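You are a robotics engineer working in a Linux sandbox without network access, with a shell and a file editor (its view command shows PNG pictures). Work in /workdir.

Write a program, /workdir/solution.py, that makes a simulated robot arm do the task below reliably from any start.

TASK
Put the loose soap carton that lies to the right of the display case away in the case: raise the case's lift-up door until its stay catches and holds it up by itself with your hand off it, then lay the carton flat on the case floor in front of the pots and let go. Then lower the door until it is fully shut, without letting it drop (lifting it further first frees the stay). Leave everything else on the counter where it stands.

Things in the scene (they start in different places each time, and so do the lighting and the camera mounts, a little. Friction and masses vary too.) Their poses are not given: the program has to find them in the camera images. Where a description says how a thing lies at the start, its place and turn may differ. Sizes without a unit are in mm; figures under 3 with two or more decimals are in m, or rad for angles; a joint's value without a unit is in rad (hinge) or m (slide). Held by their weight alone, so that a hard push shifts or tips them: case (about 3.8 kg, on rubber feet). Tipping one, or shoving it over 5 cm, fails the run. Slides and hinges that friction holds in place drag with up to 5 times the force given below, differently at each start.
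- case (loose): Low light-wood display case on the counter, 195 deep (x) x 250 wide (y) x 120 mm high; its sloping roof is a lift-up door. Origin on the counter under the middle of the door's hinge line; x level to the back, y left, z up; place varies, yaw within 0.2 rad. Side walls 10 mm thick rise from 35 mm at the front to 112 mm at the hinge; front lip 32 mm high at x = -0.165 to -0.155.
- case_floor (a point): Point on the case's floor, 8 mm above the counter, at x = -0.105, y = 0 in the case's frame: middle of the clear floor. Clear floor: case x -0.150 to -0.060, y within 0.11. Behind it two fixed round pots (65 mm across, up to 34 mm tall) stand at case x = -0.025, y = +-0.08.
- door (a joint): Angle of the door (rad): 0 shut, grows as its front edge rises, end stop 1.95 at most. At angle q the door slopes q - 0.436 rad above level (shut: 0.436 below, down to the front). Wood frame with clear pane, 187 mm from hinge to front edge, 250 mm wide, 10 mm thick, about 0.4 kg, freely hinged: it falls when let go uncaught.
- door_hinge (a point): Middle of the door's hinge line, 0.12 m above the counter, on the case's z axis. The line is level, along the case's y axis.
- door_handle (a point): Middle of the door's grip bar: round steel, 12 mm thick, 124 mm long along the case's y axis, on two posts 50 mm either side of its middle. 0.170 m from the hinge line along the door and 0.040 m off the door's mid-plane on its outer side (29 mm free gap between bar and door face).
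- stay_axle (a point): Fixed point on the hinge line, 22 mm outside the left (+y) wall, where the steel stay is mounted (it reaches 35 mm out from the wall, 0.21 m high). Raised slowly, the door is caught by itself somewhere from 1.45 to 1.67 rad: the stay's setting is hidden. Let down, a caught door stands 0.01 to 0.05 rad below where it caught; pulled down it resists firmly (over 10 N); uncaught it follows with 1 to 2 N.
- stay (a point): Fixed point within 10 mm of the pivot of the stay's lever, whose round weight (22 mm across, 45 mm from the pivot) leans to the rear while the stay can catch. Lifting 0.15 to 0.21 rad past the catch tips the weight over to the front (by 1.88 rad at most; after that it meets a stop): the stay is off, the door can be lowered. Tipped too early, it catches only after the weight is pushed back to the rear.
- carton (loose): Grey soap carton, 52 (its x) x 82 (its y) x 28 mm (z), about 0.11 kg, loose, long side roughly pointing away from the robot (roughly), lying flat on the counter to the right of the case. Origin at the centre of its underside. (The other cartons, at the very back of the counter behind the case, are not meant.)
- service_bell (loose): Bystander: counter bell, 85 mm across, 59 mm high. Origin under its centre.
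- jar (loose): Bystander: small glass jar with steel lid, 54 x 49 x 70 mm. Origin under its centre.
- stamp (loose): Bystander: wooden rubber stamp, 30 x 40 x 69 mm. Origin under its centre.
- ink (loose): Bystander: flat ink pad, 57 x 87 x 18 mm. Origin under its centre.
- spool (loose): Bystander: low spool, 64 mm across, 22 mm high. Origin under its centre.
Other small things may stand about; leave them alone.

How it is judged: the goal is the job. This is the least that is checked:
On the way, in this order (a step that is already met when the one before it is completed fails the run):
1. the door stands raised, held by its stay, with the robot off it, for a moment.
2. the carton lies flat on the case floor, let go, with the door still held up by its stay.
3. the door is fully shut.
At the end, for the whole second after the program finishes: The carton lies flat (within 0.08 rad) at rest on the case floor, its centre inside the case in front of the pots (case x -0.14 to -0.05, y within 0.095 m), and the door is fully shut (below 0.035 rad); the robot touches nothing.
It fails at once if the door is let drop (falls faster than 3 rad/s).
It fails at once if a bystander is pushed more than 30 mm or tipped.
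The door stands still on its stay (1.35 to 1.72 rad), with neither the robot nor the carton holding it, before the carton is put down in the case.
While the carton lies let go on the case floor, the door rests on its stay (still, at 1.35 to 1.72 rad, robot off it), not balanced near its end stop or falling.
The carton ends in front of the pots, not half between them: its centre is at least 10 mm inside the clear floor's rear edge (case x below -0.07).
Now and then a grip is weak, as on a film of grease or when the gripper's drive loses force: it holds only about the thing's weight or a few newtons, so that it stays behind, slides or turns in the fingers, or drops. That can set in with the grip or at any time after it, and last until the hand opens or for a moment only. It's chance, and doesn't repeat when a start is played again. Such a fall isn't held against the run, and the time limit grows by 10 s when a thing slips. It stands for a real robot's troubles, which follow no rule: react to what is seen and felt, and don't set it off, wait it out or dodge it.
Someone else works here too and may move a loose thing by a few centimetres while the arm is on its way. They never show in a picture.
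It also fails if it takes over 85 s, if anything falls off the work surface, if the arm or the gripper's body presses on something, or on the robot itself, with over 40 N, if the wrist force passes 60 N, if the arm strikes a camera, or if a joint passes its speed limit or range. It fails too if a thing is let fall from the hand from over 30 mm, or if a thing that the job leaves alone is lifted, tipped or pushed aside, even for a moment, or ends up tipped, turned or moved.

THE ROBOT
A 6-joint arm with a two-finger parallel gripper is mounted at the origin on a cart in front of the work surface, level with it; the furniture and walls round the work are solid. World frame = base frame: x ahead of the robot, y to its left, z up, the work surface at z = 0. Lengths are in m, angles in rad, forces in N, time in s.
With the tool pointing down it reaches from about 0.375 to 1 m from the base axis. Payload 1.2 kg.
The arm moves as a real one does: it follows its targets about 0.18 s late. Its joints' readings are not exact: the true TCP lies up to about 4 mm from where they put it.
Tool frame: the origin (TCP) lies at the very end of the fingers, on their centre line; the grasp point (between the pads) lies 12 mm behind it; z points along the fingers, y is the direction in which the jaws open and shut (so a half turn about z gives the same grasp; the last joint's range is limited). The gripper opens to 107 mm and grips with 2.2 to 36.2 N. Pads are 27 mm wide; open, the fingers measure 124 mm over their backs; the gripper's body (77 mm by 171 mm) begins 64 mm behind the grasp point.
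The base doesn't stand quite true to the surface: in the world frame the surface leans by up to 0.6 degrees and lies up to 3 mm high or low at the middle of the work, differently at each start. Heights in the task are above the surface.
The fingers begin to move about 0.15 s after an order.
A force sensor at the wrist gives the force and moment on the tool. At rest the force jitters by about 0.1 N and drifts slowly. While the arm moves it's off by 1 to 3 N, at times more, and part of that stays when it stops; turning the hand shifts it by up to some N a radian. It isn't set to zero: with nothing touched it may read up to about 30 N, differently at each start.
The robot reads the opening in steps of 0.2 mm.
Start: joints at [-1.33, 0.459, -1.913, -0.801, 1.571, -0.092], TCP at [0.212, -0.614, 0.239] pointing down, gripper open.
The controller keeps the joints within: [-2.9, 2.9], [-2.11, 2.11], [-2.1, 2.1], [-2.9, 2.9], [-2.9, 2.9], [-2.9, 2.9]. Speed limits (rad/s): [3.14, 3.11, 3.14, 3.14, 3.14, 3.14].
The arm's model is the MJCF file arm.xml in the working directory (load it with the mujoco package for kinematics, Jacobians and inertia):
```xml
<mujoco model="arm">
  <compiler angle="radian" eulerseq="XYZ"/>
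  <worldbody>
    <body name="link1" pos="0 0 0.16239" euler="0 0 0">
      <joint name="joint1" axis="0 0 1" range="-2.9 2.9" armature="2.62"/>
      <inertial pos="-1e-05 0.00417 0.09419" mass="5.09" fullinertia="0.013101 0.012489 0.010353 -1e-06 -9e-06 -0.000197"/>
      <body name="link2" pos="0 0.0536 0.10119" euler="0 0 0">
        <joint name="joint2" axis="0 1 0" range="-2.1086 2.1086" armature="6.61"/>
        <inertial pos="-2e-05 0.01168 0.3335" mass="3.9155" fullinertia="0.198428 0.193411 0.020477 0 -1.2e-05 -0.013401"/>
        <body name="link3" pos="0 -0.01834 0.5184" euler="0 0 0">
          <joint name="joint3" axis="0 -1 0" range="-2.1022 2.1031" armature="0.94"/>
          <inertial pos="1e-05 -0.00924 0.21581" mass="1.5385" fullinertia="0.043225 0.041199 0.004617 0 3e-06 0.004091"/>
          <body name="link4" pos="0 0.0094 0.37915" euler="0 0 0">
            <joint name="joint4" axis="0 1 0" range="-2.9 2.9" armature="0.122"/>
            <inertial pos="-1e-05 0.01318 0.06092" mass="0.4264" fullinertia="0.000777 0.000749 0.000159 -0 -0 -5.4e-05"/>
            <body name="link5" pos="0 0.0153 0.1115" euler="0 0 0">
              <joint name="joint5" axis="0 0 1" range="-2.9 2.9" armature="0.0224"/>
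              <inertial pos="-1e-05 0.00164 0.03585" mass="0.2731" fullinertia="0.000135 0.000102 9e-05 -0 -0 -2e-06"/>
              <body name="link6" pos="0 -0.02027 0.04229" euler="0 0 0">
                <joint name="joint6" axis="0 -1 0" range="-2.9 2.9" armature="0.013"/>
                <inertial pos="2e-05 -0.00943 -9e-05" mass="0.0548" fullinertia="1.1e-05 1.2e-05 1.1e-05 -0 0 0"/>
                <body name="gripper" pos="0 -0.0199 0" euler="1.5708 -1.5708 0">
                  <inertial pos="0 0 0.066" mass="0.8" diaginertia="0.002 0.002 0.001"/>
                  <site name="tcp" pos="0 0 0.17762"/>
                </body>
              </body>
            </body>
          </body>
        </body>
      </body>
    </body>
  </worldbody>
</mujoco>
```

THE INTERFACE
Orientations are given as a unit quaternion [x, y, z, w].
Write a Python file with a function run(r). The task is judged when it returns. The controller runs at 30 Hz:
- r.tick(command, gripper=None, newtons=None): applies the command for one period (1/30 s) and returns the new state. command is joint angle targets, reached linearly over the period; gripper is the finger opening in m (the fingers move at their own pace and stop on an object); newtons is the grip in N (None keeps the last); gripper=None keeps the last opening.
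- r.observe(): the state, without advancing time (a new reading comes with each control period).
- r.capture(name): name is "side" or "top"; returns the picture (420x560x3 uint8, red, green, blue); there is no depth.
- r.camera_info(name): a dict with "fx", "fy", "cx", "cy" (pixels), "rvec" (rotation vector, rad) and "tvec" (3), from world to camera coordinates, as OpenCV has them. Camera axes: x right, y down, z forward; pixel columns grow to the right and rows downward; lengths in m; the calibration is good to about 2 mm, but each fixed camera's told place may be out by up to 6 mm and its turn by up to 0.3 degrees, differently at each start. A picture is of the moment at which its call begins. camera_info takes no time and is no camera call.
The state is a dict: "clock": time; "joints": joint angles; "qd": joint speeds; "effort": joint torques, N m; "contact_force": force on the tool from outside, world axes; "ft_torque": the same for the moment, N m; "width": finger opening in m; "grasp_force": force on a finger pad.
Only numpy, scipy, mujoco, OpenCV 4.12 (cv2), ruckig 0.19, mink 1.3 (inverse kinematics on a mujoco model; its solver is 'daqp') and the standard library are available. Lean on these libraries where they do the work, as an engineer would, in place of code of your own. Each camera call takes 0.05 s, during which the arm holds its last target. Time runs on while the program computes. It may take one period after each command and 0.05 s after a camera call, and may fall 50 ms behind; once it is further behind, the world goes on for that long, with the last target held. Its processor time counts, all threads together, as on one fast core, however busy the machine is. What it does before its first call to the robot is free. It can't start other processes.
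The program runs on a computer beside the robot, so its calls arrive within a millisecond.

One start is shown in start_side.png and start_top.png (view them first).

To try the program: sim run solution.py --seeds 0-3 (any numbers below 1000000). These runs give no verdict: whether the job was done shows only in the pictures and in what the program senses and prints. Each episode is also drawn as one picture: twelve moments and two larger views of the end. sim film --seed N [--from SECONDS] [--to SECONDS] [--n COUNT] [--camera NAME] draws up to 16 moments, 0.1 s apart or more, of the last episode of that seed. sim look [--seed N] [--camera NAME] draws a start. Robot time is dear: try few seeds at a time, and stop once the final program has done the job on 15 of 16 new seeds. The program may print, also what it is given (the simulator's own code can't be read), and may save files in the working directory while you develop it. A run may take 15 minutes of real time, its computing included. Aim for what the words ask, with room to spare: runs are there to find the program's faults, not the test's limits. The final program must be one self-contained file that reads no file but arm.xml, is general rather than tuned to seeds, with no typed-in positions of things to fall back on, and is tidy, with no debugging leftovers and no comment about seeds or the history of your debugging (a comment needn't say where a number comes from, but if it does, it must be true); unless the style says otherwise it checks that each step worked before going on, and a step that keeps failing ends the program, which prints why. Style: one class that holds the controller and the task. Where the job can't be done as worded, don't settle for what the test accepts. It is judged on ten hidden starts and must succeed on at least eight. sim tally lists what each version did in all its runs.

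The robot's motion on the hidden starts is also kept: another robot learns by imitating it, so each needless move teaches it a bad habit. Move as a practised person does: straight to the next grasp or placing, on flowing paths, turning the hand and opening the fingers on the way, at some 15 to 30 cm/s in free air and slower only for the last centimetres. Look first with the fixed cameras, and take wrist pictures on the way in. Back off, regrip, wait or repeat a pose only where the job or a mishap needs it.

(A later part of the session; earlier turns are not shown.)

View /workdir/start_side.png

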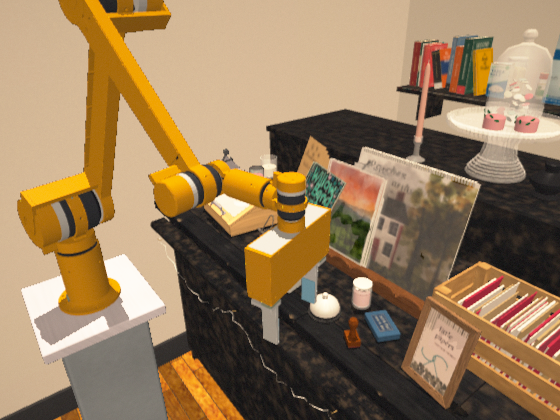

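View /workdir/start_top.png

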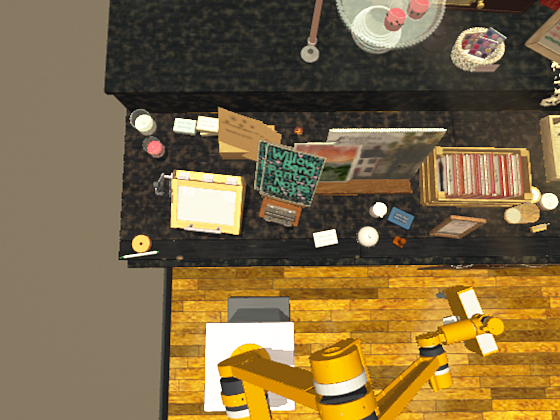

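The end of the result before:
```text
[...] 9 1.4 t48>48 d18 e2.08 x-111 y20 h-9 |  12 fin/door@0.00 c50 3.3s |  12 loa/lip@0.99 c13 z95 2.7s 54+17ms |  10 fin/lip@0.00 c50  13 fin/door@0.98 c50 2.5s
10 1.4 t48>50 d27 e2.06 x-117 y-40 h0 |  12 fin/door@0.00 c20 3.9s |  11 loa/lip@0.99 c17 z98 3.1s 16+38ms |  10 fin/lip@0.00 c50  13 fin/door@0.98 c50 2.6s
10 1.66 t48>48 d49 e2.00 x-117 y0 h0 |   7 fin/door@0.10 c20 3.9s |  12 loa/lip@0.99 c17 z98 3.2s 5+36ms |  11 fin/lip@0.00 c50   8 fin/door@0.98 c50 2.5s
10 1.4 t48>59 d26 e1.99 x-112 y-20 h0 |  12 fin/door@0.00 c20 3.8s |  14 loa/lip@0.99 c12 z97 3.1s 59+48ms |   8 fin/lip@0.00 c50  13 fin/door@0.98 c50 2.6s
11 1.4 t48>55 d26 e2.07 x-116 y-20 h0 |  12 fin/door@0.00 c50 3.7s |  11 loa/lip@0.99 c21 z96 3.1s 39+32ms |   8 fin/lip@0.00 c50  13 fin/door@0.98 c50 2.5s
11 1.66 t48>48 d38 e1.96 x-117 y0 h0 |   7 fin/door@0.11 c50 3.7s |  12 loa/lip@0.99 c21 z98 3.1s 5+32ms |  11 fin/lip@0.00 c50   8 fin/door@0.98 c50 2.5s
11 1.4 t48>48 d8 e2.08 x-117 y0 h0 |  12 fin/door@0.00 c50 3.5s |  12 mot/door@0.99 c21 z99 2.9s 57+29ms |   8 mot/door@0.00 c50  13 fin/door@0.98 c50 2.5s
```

```bash
cd /workdir; cat > dev/tail.py <<'E'

def run(r):
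    import time
    np.set_printoptions(precision=4,suppress=True)
    r=Rec(r);T=CartonStower(r);lines=[]
    def fmt(o):
        if isinstance(o,SimpleNamespace): return ' '.join('%s=%s'%(k,np.round(v,3)) for k,v in vars(o).items() if k in('heading','tilt','width','centre','turn'))
        return str(np.round(o,4)) if isinstance(o,np.ndarray) else str(o)
    def wrap(n):
        f=getattr(T,n)
        def g(*a,**k):
            t=time.process_time();o=f(*a,**k)
            extra=' a=%.3f give=%.1f'%(T.angle,T.give*1e3) if n=='swing' else ' w=%.4f off=%s'%(T.state['width'],T.case_offset) if n=='grip_bar' else ' p=%s'%T.point if n in('creep','travel') else ' %dms'%((time.process_time()-t)*1e3)
            lines.append('%.2f %s -> %s%s'%(T.state['clock'],n,fmt(o),extra));return o
        setattr(T,n,g)
    for n in 'see_shut_case see_open_case see_carton travel swing grip_bar plan_grasp plan_place creep carton_in_case find_carton_again'.split(): wrap(n)
    try: T.run()
    finally:
        end=T.state['clock'];r.capture('top');r.capture('side')
        r.save(case=T.case,lines=lines,side_offset=T.side_offset)
        if VERBOSE: print('\n'.join(lines))
        else: print('\n'.join(l for l in lines if any(w in l for w in('None','moved','bumped','dropped','lost','False','plan_')) and 'creep' not in l))
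E
cat > dev/go.sh <<'E'
#!/bin/bash
# go.sh seeds verbose
(cat solution.py dev/rec.py; echo "VERBOSE=${2:-0}"; cat dev/tail.py) > dev/logged.py; sim run dev/logged.py --seeds $1
E
chmod +x dev/go.sh; dev/go.sh 0-1 1
```

```text
seed 0: ran (29.88 s)
  peaks (forces smoothed over 0.04 s; joint_speed as a share of its limit): {'wrist_N': 23.16, 'joint_speed': 0.48}
  printed:
    Done: the carton is in the case and the door is shut.
    saved data/r_-0.08383.pkl
    0.00 see_shut_case -> [0.6476 0.1255 0.0239] 47ms
    0.00 see_carton -> [ 0.4279 -0.3442  0.0981] 43ms
    2.92 see_shut_case -> [0.6475 0.1256 0.0205] 18ms
    3.57 see_shut_case -> [0.6475 0.1256 0.0211] 16ms
    4.82 travel -> done p=[0.4763 0.1213 0.0846]
    5.65 grip_bar -> True w=0.0116 off=[0.0009 0.     0.    ]
    7.48 swing -> done a=1.350 give=-6.0
    8.38 swing -> done a=1.560 give=-6.0
    9.65 swing -> done a=1.380 give=-6.0
    10.98 swing -> done a=1.690 give=-6.0
    11.75 swing -> blocked a=1.610 give=-6.0
    11.78 see_carton -> [ 0.4279 -0.3442  0.0984] 39ms
    11.78 see_carton -> [ 0.4253 -0.3415  0.0843] 11ms
    12.02 plan_grasp -> heading=0.098 tilt=0.838 width=0.082 6ms
    13.82 see_carton -> [ 0.4266 -0.3432  0.1226] 12ms
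    14.73 see_carton -> [ 0.4251 -0.3422  0.0853] 11ms
    15.78 travel -> done p=[ 0.4279 -0.3441  0.0249]
    15.82 plan_place -> centre=[-0.117  0.     0.   ] turn=0 tilt=0.838 3ms
    17.38 see_open_case -> [0.6452 0.126  0.0183] 8ms
    19.13 travel -> done p=[0.5315 0.1223 0.0473]
    19.23 creep -> True p=[0.5318 0.1224 0.0443]
    21.97 travel -> done p=[0.621  0.1249 0.2932]
    21.97 carton_in_case -> True 3ms
    22.38 grip_bar -> True w=0.0115 off=[0.0009 0.     0.    ]
    23.45 swing -> done a=1.890 give=-0.1
    24.15 swing -> done a=1.660 give=1.5
    24.68 swing -> done a=1.530 give=3.1
    26.58 swing -> done a=0.090 give=2.1
    27.45 swing -> blocked a=-0.016 give=2.2
    28.48 travel -> done p=[0.4501 0.1211 0.1338]
seed 1: stopped at 16.34 s: the force at the wrist passed 60 N (16.34 s)
  peaks (forces smoothed over 0.04 s; joint_speed as a share of its limit): {'wrist_N': 72.9, 'joint_speed': 0.47}
seed 0 drawn, picture: /workdir/pics/film_15_0.png
seed 1 drawn, picture: /workdir/pics/film_15_1.png
2 run
```

```bash
cd /workdir; sed -i 's/^from t1 import \*/from off import */; s/^D0=.*/T=make(0)/' dev/plot.py; python dev/plot.py data/r_-0.08383.pkl; ls data; sim film --seed 1 --from 13 --to 16.4 --n 12
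```

View /workdir/m.png

View /workdir/pics/film_15_0.png

View /workdir/pics/film_15_1.png

```text
p0.pkl
p1.pkl
p10.pkl
p11.pkl
p2.pkl
p3.pkl
p4.pkl
p5.pkl
p6.pkl
p7.pkl
p8.pkl
p9.pkl
r_-0.08383.pkl
picture: /workdir/pics/part_0_1.png
```

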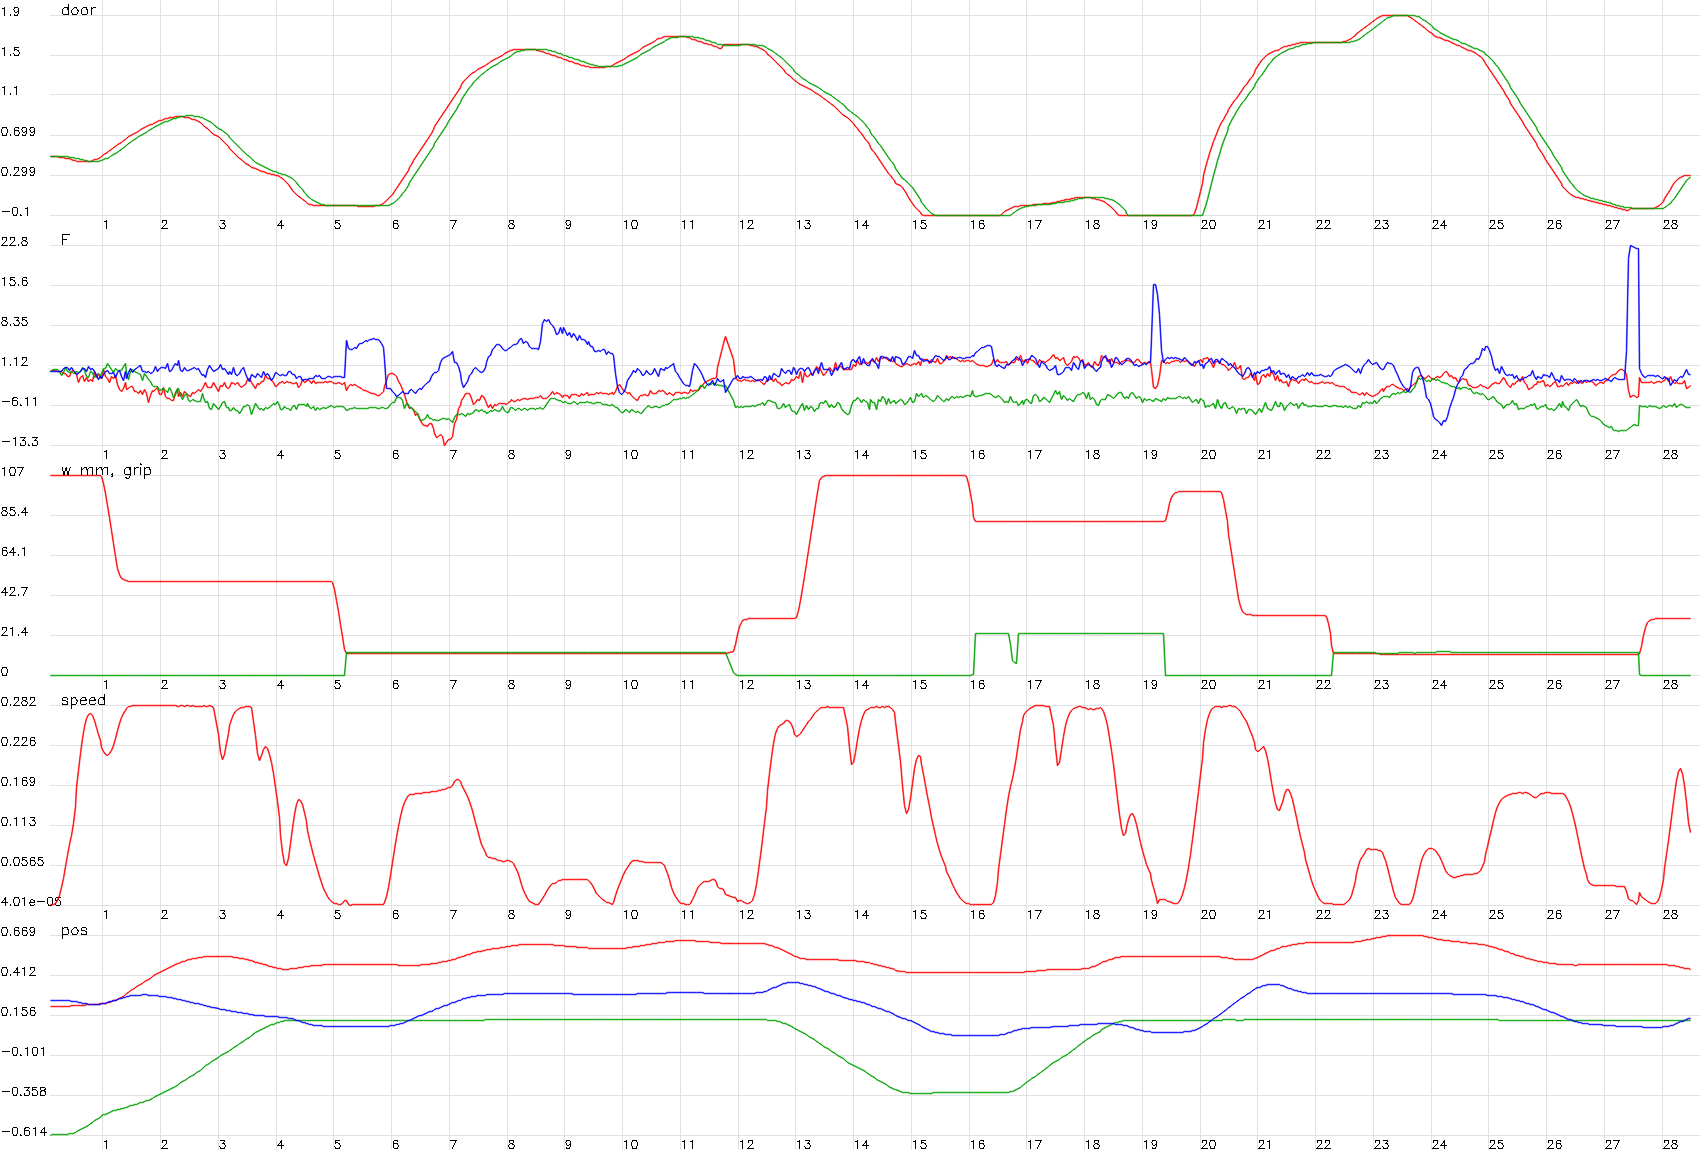

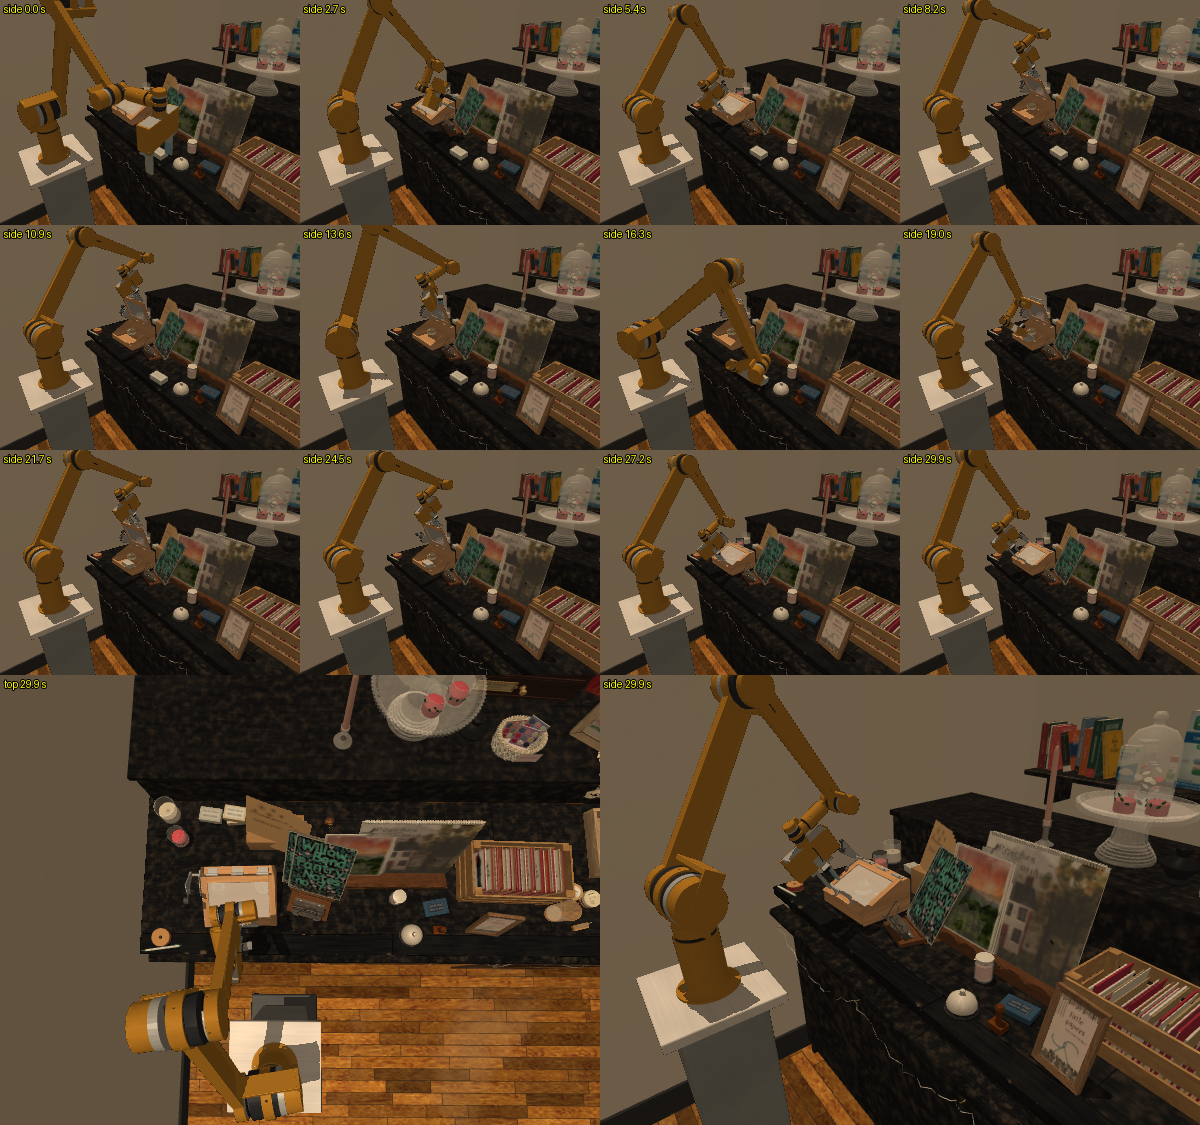

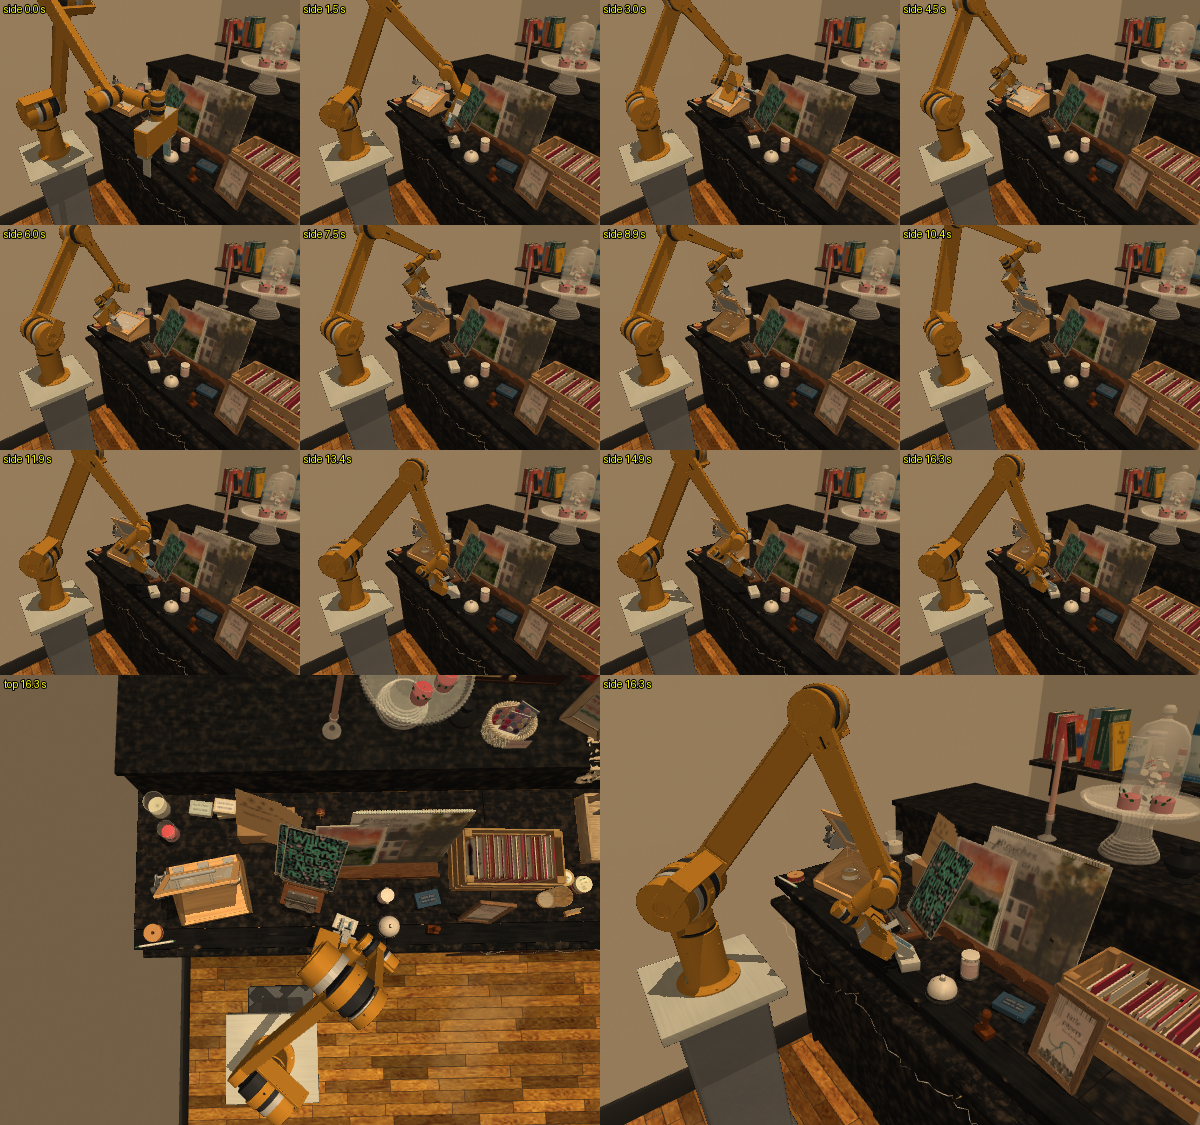

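```bash
cd /workdir; sim film --seed 1 --from 10 --to 16.4 --n 16 --camera top
```

View /workdir/pics/part_0_1.png

```text
picture: /workdir/pics/part_1_1.png
```

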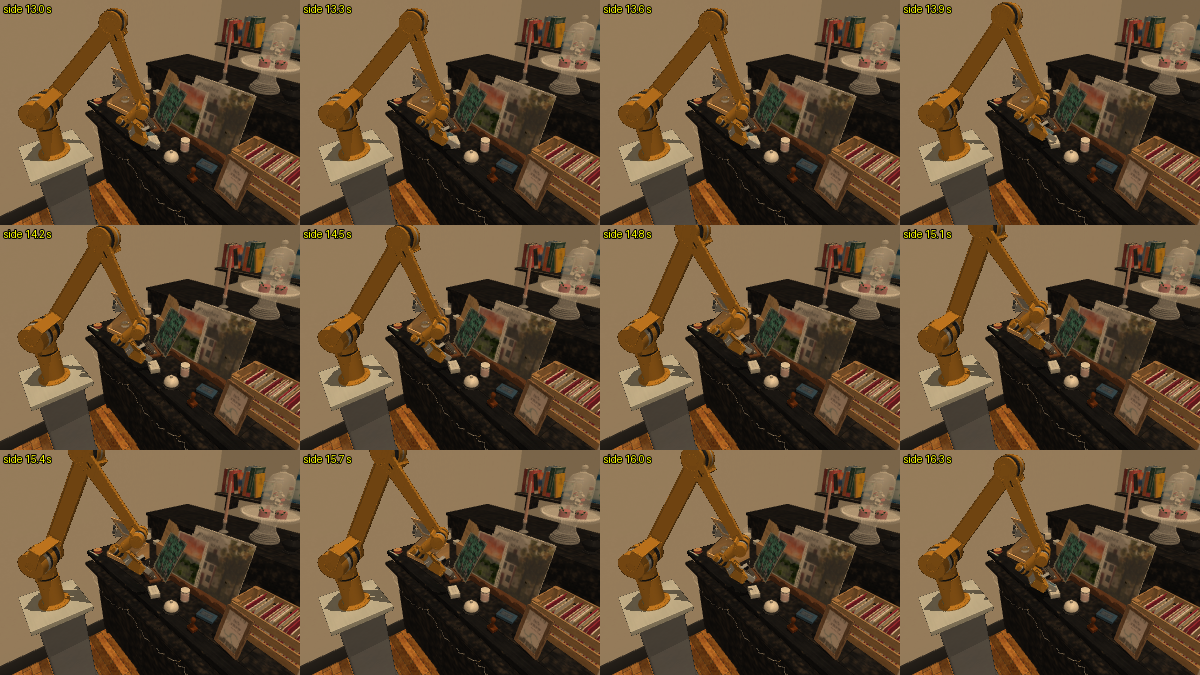

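```bash
cd /workdir; sim film --seed 0 --from 16.4 --to 19.6 --n 4; python - <<'E'
import sys;sys.path.insert(0,'dev')
from plot import *
D=load('data/r_-0.08383.pkl');t=D['t']
for i in np.where((t>15.6)&(t<17)|(t>18.9)&(t<19.6))[0]: print('%.2f'%t[i],D['C'][i,2].round(4),D['P'][i].round(4),D['F'][i].round(1),D['w'][i],round(D['g'][i],1),D['log'][i][2]['ft_torque'].round(2))
o=[]
for n,st,im in D['pics'][-5:]:
    u=proj(D['info'][n],[.53,.1,.05]).astype(int);o.append(cv2.resize(im[u[1]-60:u[1]+50,u[0]-50:u[0]+50,::-1],None,fx=3.6,fy=3.6,interpolation=cv2.INTER_CUBIC))
cv2.imwrite('m.png',np.hstack(o))
E
```

View /workdir/m.png

```text
picture: /workdir/pics/part_2_0.png
15.62 0.0239 [ 0.4282 -0.3444  0.0304] [ 2.8 -4.9  2.7] 0.106757 0.0 [0.22 0.7  0.21]
15.65 0.0235 [ 0.4281 -0.3443  0.0289] [ 2.6 -5.3  2.1] 0.106757 0.0 [0.23 0.72 0.22]
15.68 0.0232 [ 0.4281 -0.3443  0.0276] [ 2.6 -4.7  2.1] 0.106757 0.0 [0.23 0.71 0.22]
15.72 0.0231 [ 0.428  -0.3442  0.0265] [ 2.4 -4.6  2.7] 0.106757 0.0 [0.24 0.7  0.22]
15.75 0.023 [ 0.428  -0.3442  0.0256] [ 2.4 -4.9  2.3] 0.106757 0.0 [0.23 0.71 0.21]
15.78 0.023 [ 0.4279 -0.3441  0.0249] [ 2.3 -4.5  2.3] 0.106757 0.0 [0.23 0.72 0.22]
15.82 0.023 [ 0.4279 -0.3441  0.0244] [ 1.9 -4.7  2.4] 0.106757 0.0 [0.23 0.71 0.21]
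15.85 0.023 [ 0.4279 -0.3441  0.0241] [ 1.8 -4.6  2.4] 0.106757 0.0 [0.23 0.71 0.21]
15.88 0.023 [ 0.4279 -0.3441  0.0238] [ 2.  -4.7  2.3] 0.106757 0.0 [0.24 0.7  0.21]
15.92 0.023 [ 0.4279 -0.3441  0.0236] [ 1.8 -4.7  2.3] 0.106757 0.0 [0.23 0.7  0.22]
15.95 0.023 [ 0.4279 -0.3441  0.0235] [ 1.9 -4.4  2.4] 0.10600200000000001 0.0 [0.24 0.7  0.21]
15.98 0.023 [ 0.4279 -0.3441  0.0235] [ 1.9 -4.4  2.4] 0.10222700000000001 0.0 [0.24 0.71 0.22]
16.02 0.023 [ 0.4279 -0.3441  0.0234] [ 1.8 -4.6  2.5] 0.096791 0.0 [0.23 0.7  0.21]
16.05 0.023 [ 0.4279 -0.344   0.0234] [ 1.8 -3.5  2.9] 0.0906 0.4 [0.37 0.7  0.35]
16.08 0.023 [ 0.4279 -0.344   0.0234] [ 1.7 -4.3  2.7] 0.083956 0.1 [0.27 0.7  0.25]
16.12 0.023 [ 0.4279 -0.3441  0.0234] [ 1.5 -4.5  3.4] 0.08184200000000001 22.0 [0.32 0.64 0.23]
16.15 0.023 [ 0.4279 -0.3441  0.0234] [ 1.2 -4.6  3.6] 0.08184200000000001 22.0 [0.32 0.61 0.24]
16.18 0.023 [ 0.4279 -0.3441  0.0234] [ 1.1 -4.4  3.9] 0.08184200000000001 22.0 [0.33 0.59 0.25]
16.22 0.023 [ 0.4279 -0.3441  0.0234] [ 1.1 -4.3  4.2] 0.08184200000000001 22.0 [0.33 0.56 0.25]
16.25 0.0232 [ 0.4279 -0.3441  0.0233] [ 1.1 -4.3  4.3] 0.08184200000000001 22.0 [0.34 0.54 0.26]
16.28 0.0236 [ 0.4279 -0.3441  0.0233] [ 0.8 -4.1  4.5] 0.08184200000000001 22.0 [0.33 0.51 0.28]
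16.32 0.0244 [ 0.4279 -0.3441  0.0233] [ 0.8 -4.   4.6] 0.08184200000000001 22.0 [0.34 0.51 0.29]
16.35 0.0257 [ 0.4279 -0.3441  0.0233] [ 1.  -4.   4.7] 0.08184200000000001 22.0 [0.35 0.51 0.3 ]
16.38 0.0276 [ 0.4279 -0.3441  0.0233] [ 1.2 -4.2  4.5] 0.08184200000000001 22.0 [0.33 0.51 0.26]
16.42 0.0302 [ 0.4279 -0.3441  0.0234] [ 2.1 -4.6  2.5] 0.08184200000000001 22.0 [0.27 0.67 0.24]
16.45 0.0336 [ 0.4278 -0.3442  0.0235] [ 1.6 -4.8  1. ] 0.08184200000000001 22.0 [0.22 0.87 0.19]
16.48 0.0377 [ 0.4278 -0.3442  0.0242] [ 2.1 -4.6  0.8] 0.08184200000000001 22.0 [0.22 0.85 0.21]
16.52 0.0423 [ 0.4278 -0.3442  0.0256] [ 1.8 -4.4  1.2] 0.08184200000000001 22.0 [0.21 0.86 0.2 ]
16.55 0.0472 [ 0.4277 -0.3441  0.0276] [ 1.6 -4.7  0.8] 0.08184200000000001 22.0 [0.21 0.85 0.2 ]
16.58 0.0518 [ 0.4277 -0.3436  0.0303] [ 1.6 -5.2  0.6] 0.08184200000000001 22.0 [0.19 0.87 0.18]
16.62 0.0559 [ 0.4278 -0.3428  0.0336] [ 1.6 -5.6  0.6] 0.08184200000000001 22.0 [0.19 0.87 0.17]
16.65 0.0595 [ 0.4279 -0.3413  0.0375] [ 1.8 -5.5  1.2] 0.08184200000000001 22.0 [0.2  0.87 0.17]
16.68 0.0627 [ 0.4282 -0.3392  0.0418] [ 1.1 -5.6  1.2] 0.08184200000000001 22.0 [0.16 0.85 0.15]
16.72 0.0652 [ 0.4284 -0.3361  0.0463] [ 1.6 -4.6  1.4] 0.08184200000000001 16.5 [0.18 0.83 0.15]
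16.75 0.0671 [ 0.4288 -0.3323  0.0506] [ 1.6 -5.5  2. ] 0.08199300000000001 7.9 [0.18 0.79 0.17]
16.78 0.0684 [ 0.4292 -0.3276  0.0546] [ 1.6 -5.6  2.1] 0.08199300000000001 6.7 [0.17 0.77 0.15]
16.82 0.0694 [ 0.4297 -0.3219  0.0582] [ 2.3 -5.5  2.6] 0.08199300000000001 6.4 [0.18 0.76 0.15]
16.85 0.0703 [ 0.43   -0.3153  0.0612] [ 1.9 -6.2  2.3] 0.081691 22.0 [0.19 0.84 0.14]
16.88 0.0711 [ 0.4303 -0.3077  0.0639] [ 2.8 -5.8  2.1] 0.081691 22.0 [0.2  0.8  0.17]
16.92 0.0718 [ 0.4306 -0.2996  0.066 ] [ 1.8 -5.4  1.1] 0.081691 22.0 [0.21 0.81 0.18]
16.95 0.0725 [ 0.4309 -0.291   0.0679] [ 1.7 -5.9  1.4] 0.081691 22.0 [0.22 0.83 0.19]
16.98 0.0732 [ 0.4315 -0.2821  0.0694] [ 2.1 -5.   2. ] 0.081691 22.0 [0.22 0.8  0.2 ]
18.93 0.0483 [0.5316 0.1222 0.061 ] [ 2.  -4.6  0.8] 0.081691 22.0 [0.28 0.84 0.21]
18.97 0.0467 [0.5315 0.1221 0.0578] [ 1.6 -4.8  1. ] 0.081691 22.0 [0.29 0.83 0.21]
19.00 0.0453 [0.5315 0.1221 0.0551] [ 1.4 -5.7  1.2] 0.081691 22.0 [0.28 0.84 0.21]
19.03 0.0441 [0.5314 0.1221 0.0527] [ 1.6 -5.   1.4] 0.081691 22.0 [0.29 0.83 0.22]
19.07 0.0429 [0.5315 0.1222 0.0507] [ 1.3 -5.2  1.3] 0.081691 22.0 [0.27 0.83 0.2 ]
19.10 0.042 [0.5315 0.1222 0.0489] [ 1.8 -5.   1.6] 0.081691 22.0 [0.29 0.84 0.22]
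19.13 0.041 [0.5315 0.1223 0.0473] [ 1.6 -5.2  1.6] 0.081691 22.0 [0.29 0.82 0.23]
19.17 0.0402 [0.5316 0.1223 0.0459] [ 0.3 -5.2  5.8] 0.081691 22.0 [0.38 0.33 0.2 ]
19.20 0.0459 [0.5317 0.1224 0.045 ] [-3.  -5.4 15.6] 0.081691 22.0 [ 0.41 -0.74  0.18]
19.23 0.0459 [0.5318 0.1224 0.0443] [-3.1 -5.  15.7] 0.081691 22.0 [ 0.36 -0.77  0.17]
19.27 0.0459 [0.5317 0.1224 0.044 ] [-2.5 -5.1 13.9] 0.081691 22.0 [ 0.36 -0.62  0.18]
19.30 0.0459 [0.5318 0.1224 0.0441] [-0.9 -5.2 10.2] 0.081691 22.0 [ 0.32 -0.23  0.16]
19.33 0.0459 [0.5319 0.1224 0.0444] [ 2.  -5.4  3.7] 0.081691 22.0 [0.26 0.33 0.13]
19.37 0.0459 [0.5318 0.1224 0.0447] [ 1.7 -5.   1.6] 0.081691 22.0 [0.3  0.75 0.21]
19.40 0.0459 [0.5315 0.1224 0.0448] [ 1.4 -5.2  2.1] 0.082446 0.0 [0.3  0.72 0.2 ]
19.43 0.0459 [0.5314 0.1224 0.045 ] [ 1.6 -4.8  2.4] 0.086221 0.0 [0.29 0.7  0.21]
19.47 0.0459 [0.5313 0.1224 0.0451] [ 1.5 -4.9  2.4] 0.091506 0.0 [0.29 0.71 0.2 ]
19.50 0.046 [0.5313 0.1224 0.0453] [ 1.7 -4.9  2.4] 0.09482800000000001 0.0 [0.3  0.69 0.21]
19.53 0.0461 [0.5313 0.1224 0.0453] [ 1.7 -4.9  2.3] 0.09633800000000001 0.0 [0.29 0.69 0.23]
19.57 0.0465 [0.5312 0.1224 0.0454] [ 1.9 -5.   2.5] 0.09724400000000001 0.0 [0.29 0.7  0.21]
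```

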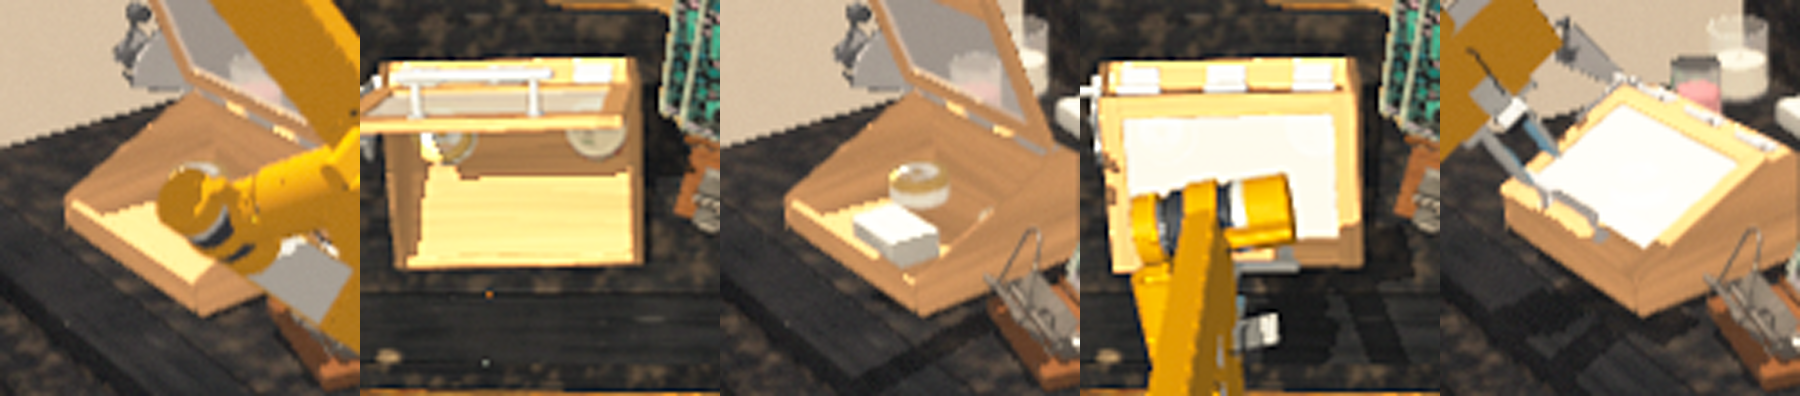

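```bash
cd /workdir; cat > /tmp/e.py <<'E'
from ed import *
sub("def timed_path(self, corners, arrive, through=False):","def timed_path(self, corners, arrive, careful, through):")
sub("arrive + 3.5 * (steps.sum() - done))","arrive + 4.5 * np.maximum(steps.sum() - done - careful, 0))")
method('travel','''
    def travel(self, corners, arrive=.05, careful=.0, through=False, width=None, after=.0, looks=(), look=None,
               holding=None):
        """Follow a path. Returns "done", "bumped", "dropped", or "moved" when `look` says so.

        The last `careful` metres are taken at the speed `arrive`, which is kept at the end if `through`.
        The opening `width` is ordered `after` metres from the start; `holding` is the width of a held thing.
        `look` is called at the distances from the end listed in `looks`, which it uses up.
        """
        joints = self.timed_path(corners, arrive, careful, through)
        points = np.array([self.fk(q)[0] for q in joints])
        recent = [self.force]
        for q, point in zip(joints, points):
            self.tick(q, width if np.linalg.norm(point - points[0]) >= after else None)
            recent = recent[-12:] + [self.force]
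            if holding and self.slipped_out(holding):
                self.brake()
                return "dropped"
            if np.linalg.norm(recent[-1] - recent[0]) > BUMP_FORCE:
                self.halt()
                return "bumped"
            if looks and np.linalg.norm(points[-1] - point) < looks[0]:
                looks.pop(0)
                if look():
                    return "moved"
        if not through:
            self.step = np.zeros(6)
        return "done"
''')
method('creep','''
    def creep(self, points, rot, limit):
        """Step through close points until the upward force reaches `limit`."""
        for point in points:
            self.tick(self.ik(point, rot))
            if self.force[2] > limit:
                self.halt()
                break
        self.step = np.zeros(6)

    def slipped_out(self, width):
        return self.state["width"] < width - .007

    def open_jaws(self, width):
        for _ in range(20):
            self.tick(None, width)
            if self.state["width"] > width - .008:
                break
''')
s=open('solution.py').read()
i=s.rindex('    def open_jaws');j=s.index('    def find_carton_again');open('solution.py','w').write(s[:i]+s[j:])
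sub("LOWEST_REST = 1.38","LOWEST_REST = 1.40")
sub("BAR_GRIP = 12.0\n","BAR_WIDTH = 0.012\nBAR_DEPTH = 0.003               # the bar lies this far behind the grasp point\nBAR_GRIP = 12.0\n")
sub("PIVOT_GRIP = 5.0","LIGHT_GRIP = 4.5               # holds the weight, but lets a thing turn and slide in the pads")
sub("(.002 + self.give - back)","(BAR_DEPTH + self.give - back)")
sub("x, _, z = self.to_local(self.case, self.point)\n","point, rot = self.fk(self.state[\"joints\"])\n        x, _, z = self.to_local(self.case, point - (BAR_DEPTH + self.give) * rot[:, 2])\n")
method('swing','''
    def swing(self, target, speed, resistance, v_start=0.0, v_end=0.0):
        """Turn the door by its bar, yielding along the fingers to keep the load off the hinge.

        Returns "done", "lost", or "blocked" once the force against the motion has grown by `resistance`.
        The stay prising weak jaws apart counts as blocked too.
        """
        sign = np.sign(target - self.angle)
        fingers = self.hand(self.case[2], DOOR_TILT)[:, 2]
        start, narrowest = self.force @ self.door_axes(self.angle)[1], self.state["width"]
        angles = self.ramp(self.angle, target, speed, 2.5, sign * v_start, sign * v_end)
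        for angle in np.r_[angles, [target] * (0 if v_end else 5)]:
            self.angle = angle
            self.tick(self.bar_joints(angle))
            felt = self.felt_angle()
            outward, upward = self.door_axes(felt)
            strain = (self.force - self.free_force) @ outward
            self.give += np.sign(strain) * max(abs(strain) - 2, 0) * (outward @ fingers) * 5e-5
            self.give = np.clip(self.give, -.004, .004)
            if self.slipped_out(BAR_WIDTH):
                self.brake()
                return "lost"
            if abs(strain) > 35:
                self.halt()
                raise Failure("the door binds in the hand")
            narrowest = min(narrowest, self.state["width"])
            prised = sign < 0 and felt > LOWEST_REST - .05 and self.state["width"] > narrowest + .004
            if prised or sign * (start - self.force @ upward) > resistance:
                self.angle = felt - sign * .012
                self.tick(self.bar_joints(self.angle))
                self.step = np.zeros(6)
                return "blocked"
        return "done"
''')
s=open('solution.py').read()
i=s.index('    def let_go_of_bar');j=s.index('    def back_off_bar');open('solution.py','w').write(s[:i]+s[j:])
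method('back_off_bar','''
    def back_off_bar(self):
        """Open the jaws and draw the hand back along its fingers."""
        self.open_jaws(BAR_OPENING)
        point, rot = self.fk(self.q)
        self.travel([self.ik(point - .07 * rot[:, 2], rot)], arrive=.15)
        self.wait(.15)
        self.give = 0.0
''')
sub("BAR_GRIP = 12.0\n","BAR_OPENING = 0.032             # lets a finger pass between the bar and the raised door\nBAR_GRIP = 12.0\n")
sub("self.back_off_bar(.08)","self.back_off_bar()");sub("self.back_off_bar(.07)","self.back_off_bar()")
method('reach_shut_bar','''
    def reach_shut_bar(self):
        """Go to the shut door's bar, following the case if it is moved meanwhile. True on arrival."""
        looks, outcome = [.22, .09], "moved"
        while outcome == "moved":
            corners = [self.bar_joints(0, back) for back in (.05, .03, 0)]
            above, rot = self.fk(self.bar_joints(0, .09))
            if np.linalg.norm(self.fk(self.q)[0] - above) > .17:
                beside = self.lean(above + .03 * Z - .12 * self.yaw(self.case[2])[:, 1], self.case[2], DOOR_TILT, np.pi / 2)
                corners[:2] = beside, self.bar_joints(0, .085), corners[1]
            outcome = self.travel(corners, careful=.02, width=.05, looks=looks,
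                                  look=lambda: self.update_case(self.look_at_shut_case(), .003))
        return outcome == "done"
''')
sub("above, rot = self.fk(self.bar_joints(0, .09))","above = self.fk(self.bar_joints(0, .09))[0]")
sub("self.swing(LOWEST_REST - .03, .9, 14, v_end=.35)\n        lowest, v_start = LOWEST_REST, .35","self.swing(LOWEST_REST - .05, .9, 14, v_end=.35)\n        lowest, v_start = LOWEST_REST - .045, .35")
sub("top - .08, 0.0","top - .09, 0.0")
sub('''            outcome = self.swing(-.04, .15, 5, v_start=.15)''','''            self.tick(self.q + self.step, 0.0, LIGHT_GRIP)
            self.angle -= .15 * DT
            outcome = self.swing(-.03, .15, 5, v_start=.15)''')
sub("self.travel(self.way_to_raised_bar(), width=.032)","self.travel(self.way_to_raised_bar(), careful=.02, width=BAR_OPENING, after=.09 if laid is not None else 0)")
method('way_to_carton','''
    def way_to_carton(self, grasp):
        """Come down on the carton from above; from the raised door, first draw back off the bar."""
        point = self.fk(self.q)[0]
        top = np.clip(point[2] - grasp.point[2] - .025, .05, .14)
        corners = [self.lean(grasp.point + z * Z, grasp.heading, grasp.tilt) for z in (top, .035, 0)]
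        if not self.at_raised_bar():
            return corners
        clear = self.to_world(self.case, self.door_point(.187, 0, -.1, self.rest_angle) + (-.1, 0, .06))
        return [self.bar_joints(self.rest_angle, .09), self.lean(clear, self.case[2], DOOR_TILT, np.pi / 3)] + corners

    def at_raised_bar(self):
        return np.linalg.norm(self.fk(self.q)[0] - self.fk(self.bar_joints(self.rest_angle))[0]) < .02
''')
sub('''self.travel(self.way_to_carton(grasp), arrive=.025, width=grasp.opening,
                                  looks=looks, look=self.carton_moved)''','''self.travel(self.way_to_carton(grasp), arrive=.045, careful=.025, width=grasp.opening,
                                  after=.13 * self.at_raised_bar(), looks=looks, look=self.carton_moved)''')
sub('looks, outcome = [.3, .1], "moved"','looks, outcome = [.3, .1] if self.at_raised_bar() else [], "moved"')
sub('or self.state["width"] < grasp.width - .008:\n                break\n            self.tick()\n        self.wait(.07)','or self.slipped_out(grasp.width):\n                break\n            self.tick()')
sub('''self.state["grasp_force"] > CARTON_GRIP / 2''','''self.state["width"] < grasp.width + .002 and self.state["grasp_force"] > 1''')
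method('way_to_case','''
    def way_to_case(self, grasp):
        """A low carry over free counter, in front of whatever stands between, and in over the lip."""
        place, case = grasp.place, self.case_outline()
        heading = self.case[2] + place.turn
        here = self.fk(self.q)[0]
        touch = self.pivot_point(grasp, place, place.tilt - grasp.tilt)
        x, y, _ = self.clutter.T
        ahead = x < max(here[0], touch[0]) + .06
        between = ahead & (y > here[1]) & (y < touch[1]) & (x < np.interp(y, (here[1], touch[1]), (here[0], touch[0])) + .06)
        obstacles = np.vstack([self.clutter[ahead & (y > here[1] - .12)], case.lip, case.walls])
        best = (-np.inf, None)
        for room, height in ((.055, .095), (.07, .1), (.085, .105), (.07, .125), (.09, .13), (.05, .18)):
            stations = []       # x, y, z and the share of the hand's turn
            if here[2] < .05:
                stations.append((*here[:2], .065 if between.any() else height, 0))
            if between.any():
                first, last = max(y[between].min() - .06, here[1] + .01), y[between].max() + .05
                for lane_y, z, turned in ((first, height - .025, .45), (last, height, .85)):
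                    lane_x = min(x[between].min() - room, np.interp(lane_y, (here[1], touch[1]), (here[0], touch[0])))
                    if stations or lane_y > here[1] + .05:
                        stations.append((lane_x, lane_y, z, turned))
            corners = [self.lean(np.array(point), grasp.heading + turned * (heading - grasp.heading), grasp.tilt)
                       for *point, turned in stations]
            corners += [self.lean(np.r_[touch[:2], z], heading, place.tilt)
                        for z in (height + .005, touch[2] + .04, touch[2] + .018)]
            gap = np.inf
            for q in self.spline([self.q] + corners)(np.linspace(.15, .72, 18)):
                self.fk(q)
                gap = min(gap, self.gap(("load", "fingers", "palm"), obstacles), self.gap(("motor", "lug"), case.door))
                if gap < best[0]:
                    break
            if gap > best[0]:
                best = (gap, corners)
            if gap > .012:
                break
        if best[0] < 0:
            raise Failure("there is no free way from the carton to the case")
        return best[1]
''')
method('carry_and_lay','''
    def carry(self, grasp):
        """Take the held carton to just above its place. False if it slips out on the way."""
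        looks, outcome = [.27], "moved"
        while outcome == "moved":
            outcome = self.travel(self.way_to_case(grasp), arrive=.04, through=True, holding=grasp.width, looks=looks,
                                  look=lambda: self.update_case(self.see_open_case(self.snap("top")), .008))
            if outcome == "moved":
                grasp.place = self.plan_place(grasp)
        if outcome == "bumped" and np.linalg.norm((self.point - self.pivot_point(grasp, grasp.place, 0)) * (1, 1, .5)) > .03:
            raise Failure("the hand struck something while carrying the carton")
        return outcome != "dropped"

    def lay(self, grasp):
        """Set the carton down by feel, roll it flat and let go. Returns its pose, or None if it slipped out."""
        place = grasp.place
        rock = place.tilt - grasp.tilt
        touch, flat = self.pivot_point(grasp, place, rock), self.pivot_point(grasp, place, 0)
        point, rot, unloaded = *self.fk(self.q), self.force[2]
        self.creep([np.r_[point[:2], z] for z in np.arange(point[2], flat[2] - .012, -.028 * DT)[1:]], rot, unloaded + 2.5)
        if self.slipped_out(grasp.width):
            return None
        miss = self.fk(self.q)[0] - touch
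        # An early touch means that the carton has slid or turned in the pads: the floor sets it right.
        if rock > .05 or miss[2] > .008:
            self.tick(None, 0.0, LIGHT_GRIP)
            end = np.clip(miss, -.005, .004)
            arc = [self.pivot_point(grasp, place, rock * (1 - s)) + miss + s * (end - miss) for s in self.ramp(0, 1, 2.5, 12)]
            self.creep(arc + arc[-1:] * 3, rot, unloaded + 20)
        self.open_jaws(min(grasp.width + .016, MAX_OPENING))
        across = np.pi / 2 if grasp.length > grasp.width else 0
        return np.array([*self.to_world(self.case, place.centre)[:2], self.case[2] + place.turn + across])
''')
method('find_carton_again','''
    def find_carton_again(self):
        """After a miss or a drop, lift the opening hand and look. Returns the carton's pose if it fell into place."""
        point, rot = self.fk(self.q)
        heading, tilt = np.arctan2(rot[1, 2], rot[0, 2]), np.arccos(-rot[2, 2])
        if not self.slipped_out(CARTON[0]):
            self.open_jaws(MAX_OPENING)
        above = np.r_[point[:2], max(point[2], .11)]
        aside = np.array([min(point[0], .43), point[1] + (.16 if point[1] < -.1 else -.2), .2])
        for viewpoint, radius in ((above, .12), (aside, .3)):
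            self.travel([self.lean(viewpoint, heading, tilt)], arrive=.15, width=MAX_OPENING)
            self.wait(.25)
            for name, offset in (("top", 0), ("side", self.side_offset)):
                view = self.snap(name)
                seen = self.search_carton(view, point, radius)
                if seen is not None:
                    self.carton = seen + offset
                    return None
                seen = self.search_case_floor(view)
                if seen is not None:
                    x, y, _ = self.to_local(self.case, (*(seen + offset)[:2], 0))
                    if x > -.074 or abs(y) > .092:
                        raise Failure("the carton fell into the case, but not onto the clear floor")
                    return seen + offset
        raise Failure("the carton is not seen lying flat")
''')
method('search_carton','''
    def search_carton(self, view, around, radius):
        """Look for the carton, at any turn, on the counter beside or in front of the case."""
        def on_counter(places):
            local = self.to_local(self.case, places)
            return ((local[..., 1] < -.14) | (local[..., 0] < -.18)) & (places[..., 0] < self.case[0]) & (places[..., 0] > .33)
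        return self.see_carton(view, around, radius, np.arange(0, np.pi, .2), on_counter)

    def search_case_floor(self, view):
        def on_floor(places):
            return (abs(self.to_local(self.case, places)[..., :2] - (-.095, 0)) < (.04, .095)).all(-1)
        around = self.to_world(self.case, -.095 * X)
        return self.see_carton(view, around, .11, np.arange(0, np.pi, .2), on_floor, FLOOR_HEIGHT)
''')
sub("self.carton = self.search_carton(view)","self.carton = self.search_carton(view, self.case[:2] - (.15, .42), .32)")
method('stow_carton','''
    def stow_carton(self):
        """Starts with the hand still on the raised door's bar. Returns the carton's pose in the case."""
        self.tick(None, BAR_OPENING)
        view = self.snap("top")
        seen = self.search_carton(view, self.carton, .1)
        if seen is not None:
            self.carton = seen
            self.see_clutter(view)
            seen = self.see_carton(self.snap("side"), self.carton, .03, self.carton[2:])
        if seen is not None:
            self.side_offset = self.carton - seen
        self.open_jaws(BAR_OPENING)
        for _ in range(ATTEMPTS):
            grasp = self.pick()
            laid = self.lay(grasp) if grasp and self.carry(grasp) else None
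            if laid is None:
                laid = self.find_carton_again()
            if laid is not None:
                self.give = 0.0
                return laid
        raise Failure("the carton keeps escaping the grip")
''')
sub('''        if point[2] < HINGE_HEIGHT:
''','''        if point[2] < .25:
''')
sub('''            return [self.lean(point + .06 * Z, heading, np.arccos(-rot[2, 2])),
                    self.lean(outside, self.case[2], np.radians(42), np.pi / 3)] + corners
''','''            lift = [self.lean(np.r_[point[:2], .095], heading, np.arccos(-rot[2, 2]))] if point[2] < .08 else []
            return lift + [self.lean(outside, self.case[2], np.radians(42), np.pi / 3)] + corners
''')
sub("self.edge((-.165, -.125, .016), (-.165, .125, .016), -X, 0, 20)","self.edge((-.165, -.125, 0), (-.165, .125, 0), -X, 0, 20)")
E
PYTHONPATH=dev python /tmp/e.py
sed -i 's/T.timed_path(T.way_to_carton(g),.025)/T.timed_path(T.way_to_carton(g),.045,.025,False)/; s/timed_path(cs,.025,True)/timed_path(cs,.04,0,True)/; s/way_to_raised_bar(),.04)/way_to_raised_bar(),.05,.02,False)/' dev/paths.py
python - <<'E'
s=open('dev/tail.py').read()
s=s.replace("lines=[]\n","""key='data/l_%.5f.txt'%r.info['top']['tvec'][0];fh=open(key,'w')
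    class L(list):
        def append(s,x): list.append(s,x);fh.write(x+'\\n');fh.flush()
    lines=L()
""").replace("lines=lines,","lines=list(lines),").replace("'see_shut_case ","'lay see_shut_case ")
open('dev/tail.py','w').write(s)
E
cat > dev/b.py <<'E'
from off import *
for k in (4,6):
  T=make(k);T.rest_angle=1.5;g=T.plan_grasp();T.q=T.ik(g.point,T.hand(g.heading,g.tilt));g.place=T.plan_place(g)
  sp=T.spline;o=vars(T.case_outline());o['clut']=T.clutter
  def spy(c):
    res=[]
    for u in np.linspace(.15,.72,18):
        p=T.fk(sp(c)(u))[0];res.append(min((round(T.gap([a],o[b]),3),round(u,2),a,b,tuple(p.round(3).tolist())) for a in('load','fingers','palm','motor','lug') for b in o))
    print(min(res));return sp(c)
  T.spline=spy;T.way_to_case(g)
T=make(1);P=[];T.look_at_shut_case=lambda:None
def trav(c,**k):
    P=T.timed_path(c,.05,.02,False);pts=np.array([T.fk(q)[0] for q in P]);v=np.linalg.norm(np.diff(pts,axis=0),axis=1)*30
    for i in range(0,len(v),7): T.fk(P[i]);print(pts[i],'%.2f'%v[i],round(T.gap(HAND,T.clutter),3),T.fk(P[i])[1][:,2])
T.travel=trav;T.reach_shut_bar()
E
export OMP_NUM_THREADS=1 OPENBLAS_NUM_THREADS=1; python dev/b.py
```

```text
(np.float64(-0.014), np.float64(0.38), 'load', 'clut', (0.465, -0.143, 0.081))
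(np.float64(-0.006), np.float64(0.38), 'load', 'clut', (0.451, -0.143, 0.086))
(np.float64(0.005), np.float64(0.38), 'load', 'clut', (0.437, -0.142, 0.091))
(np.float64(-0.008), np.float64(0.38), 'load', 'clut', (0.451, -0.143, 0.111))
(np.float64(0.007), np.float64(0.38), 'load', 'clut', (0.432, -0.142, 0.116))
(np.float64(0.017), np.float64(0.35), 'load', 'clut', (0.468, -0.186, 0.16))
(np.float64(-0.013), np.float64(0.38), 'load', 'clut', (0.462, -0.134, 0.081))
(np.float64(-0.003), np.float64(0.38), 'load', 'clut', (0.447, -0.134, 0.086))
(np.float64(0.007), np.float64(0.38), 'load', 'clut', (0.433, -0.134, 0.091))
(np.float64(-0.005), np.float64(0.38), 'load', 'clut', (0.447, -0.134, 0.111))
(np.float64(0.01), np.float64(0.38), 'load', 'clut', (0.428, -0.133, 0.116))
(np.float64(0.017), np.float64(0.35), 'load', 'clut', (0.466, -0.175, 0.16))
[ 0.2123 -0.6142  0.2504] 0.01 0.05 [-0.0003  0.0007 -1.    ]
[ 0.2101 -0.5999  0.242 ] 0.15 0.05 [-0.0855  0.038  -0.9956]
[ 0.2    -0.556   0.2269] 0.26 0.05 [-0.3661  0.1178 -0.9231]
[ 0.1866 -0.5075  0.235 ] 0.18 0.05 [-0.7282  0.0786 -0.6808]
[ 0.1939 -0.4842  0.2644] 0.19 0.05 [-0.9178 -0.1577 -0.3644]
[ 0.2361 -0.4751  0.293 ] 0.28 0.05 [-0.8536 -0.5122 -0.0949]
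[ 0.2991 -0.4605  0.302 ] 0.28 0.05 [-0.5992 -0.8004  0.0192]
[ 0.358  -0.4337  0.2949] 0.28 0.05 [-0.312  -0.95    0.0097]
[ 0.4082 -0.3952  0.2791] 0.28 0.05 [-0.0419 -0.9969 -0.0664]
[ 0.4476 -0.3471  0.2591] 0.28 0.05 [ 0.1893 -0.9654 -0.1793]
[ 0.4752 -0.2918  0.2381] 0.28 0.05 [ 0.3718 -0.8752 -0.3096]
[ 0.491  -0.2317  0.2182] 0.28 0.05 [ 0.5016 -0.7429 -0.4433]
[ 0.4956 -0.1688  0.2012] 0.28 0.044 [ 0.5787 -0.5831 -0.5701]
[ 0.49   -0.1052  0.1882] 0.28 0.047 [ 0.6059 -0.4094 -0.6822]
[ 0.4753 -0.0421  0.1797] 0.29 0.05 [ 0.5883 -0.2327 -0.7744]
[0.4538 0.0194 0.1755] 0.28 0.05 [ 0.5343 -0.0672 -0.8426]
[0.4402 0.0659 0.1703] 0.20 0.05 [ 0.4939  0.0117 -0.8694]
[0.4428 0.1126 0.1482] 0.17 0.05 [ 0.4984  0.0118 -0.8669]
[0.4581 0.1211 0.1179] 0.13 0.05 [ 0.4998  0.012  -0.866 ]
[0.4684 0.1213 0.0996] 0.05 0.05 [ 0.4999  0.012  -0.866 ]
[0.474  0.1214 0.0894] 0.05 0.05 [ 0.4999  0.012  -0.866 ]
[0.478  0.1214 0.0822] 0.01 0.05 [ 0.4999  0.012  -0.866 ]
```

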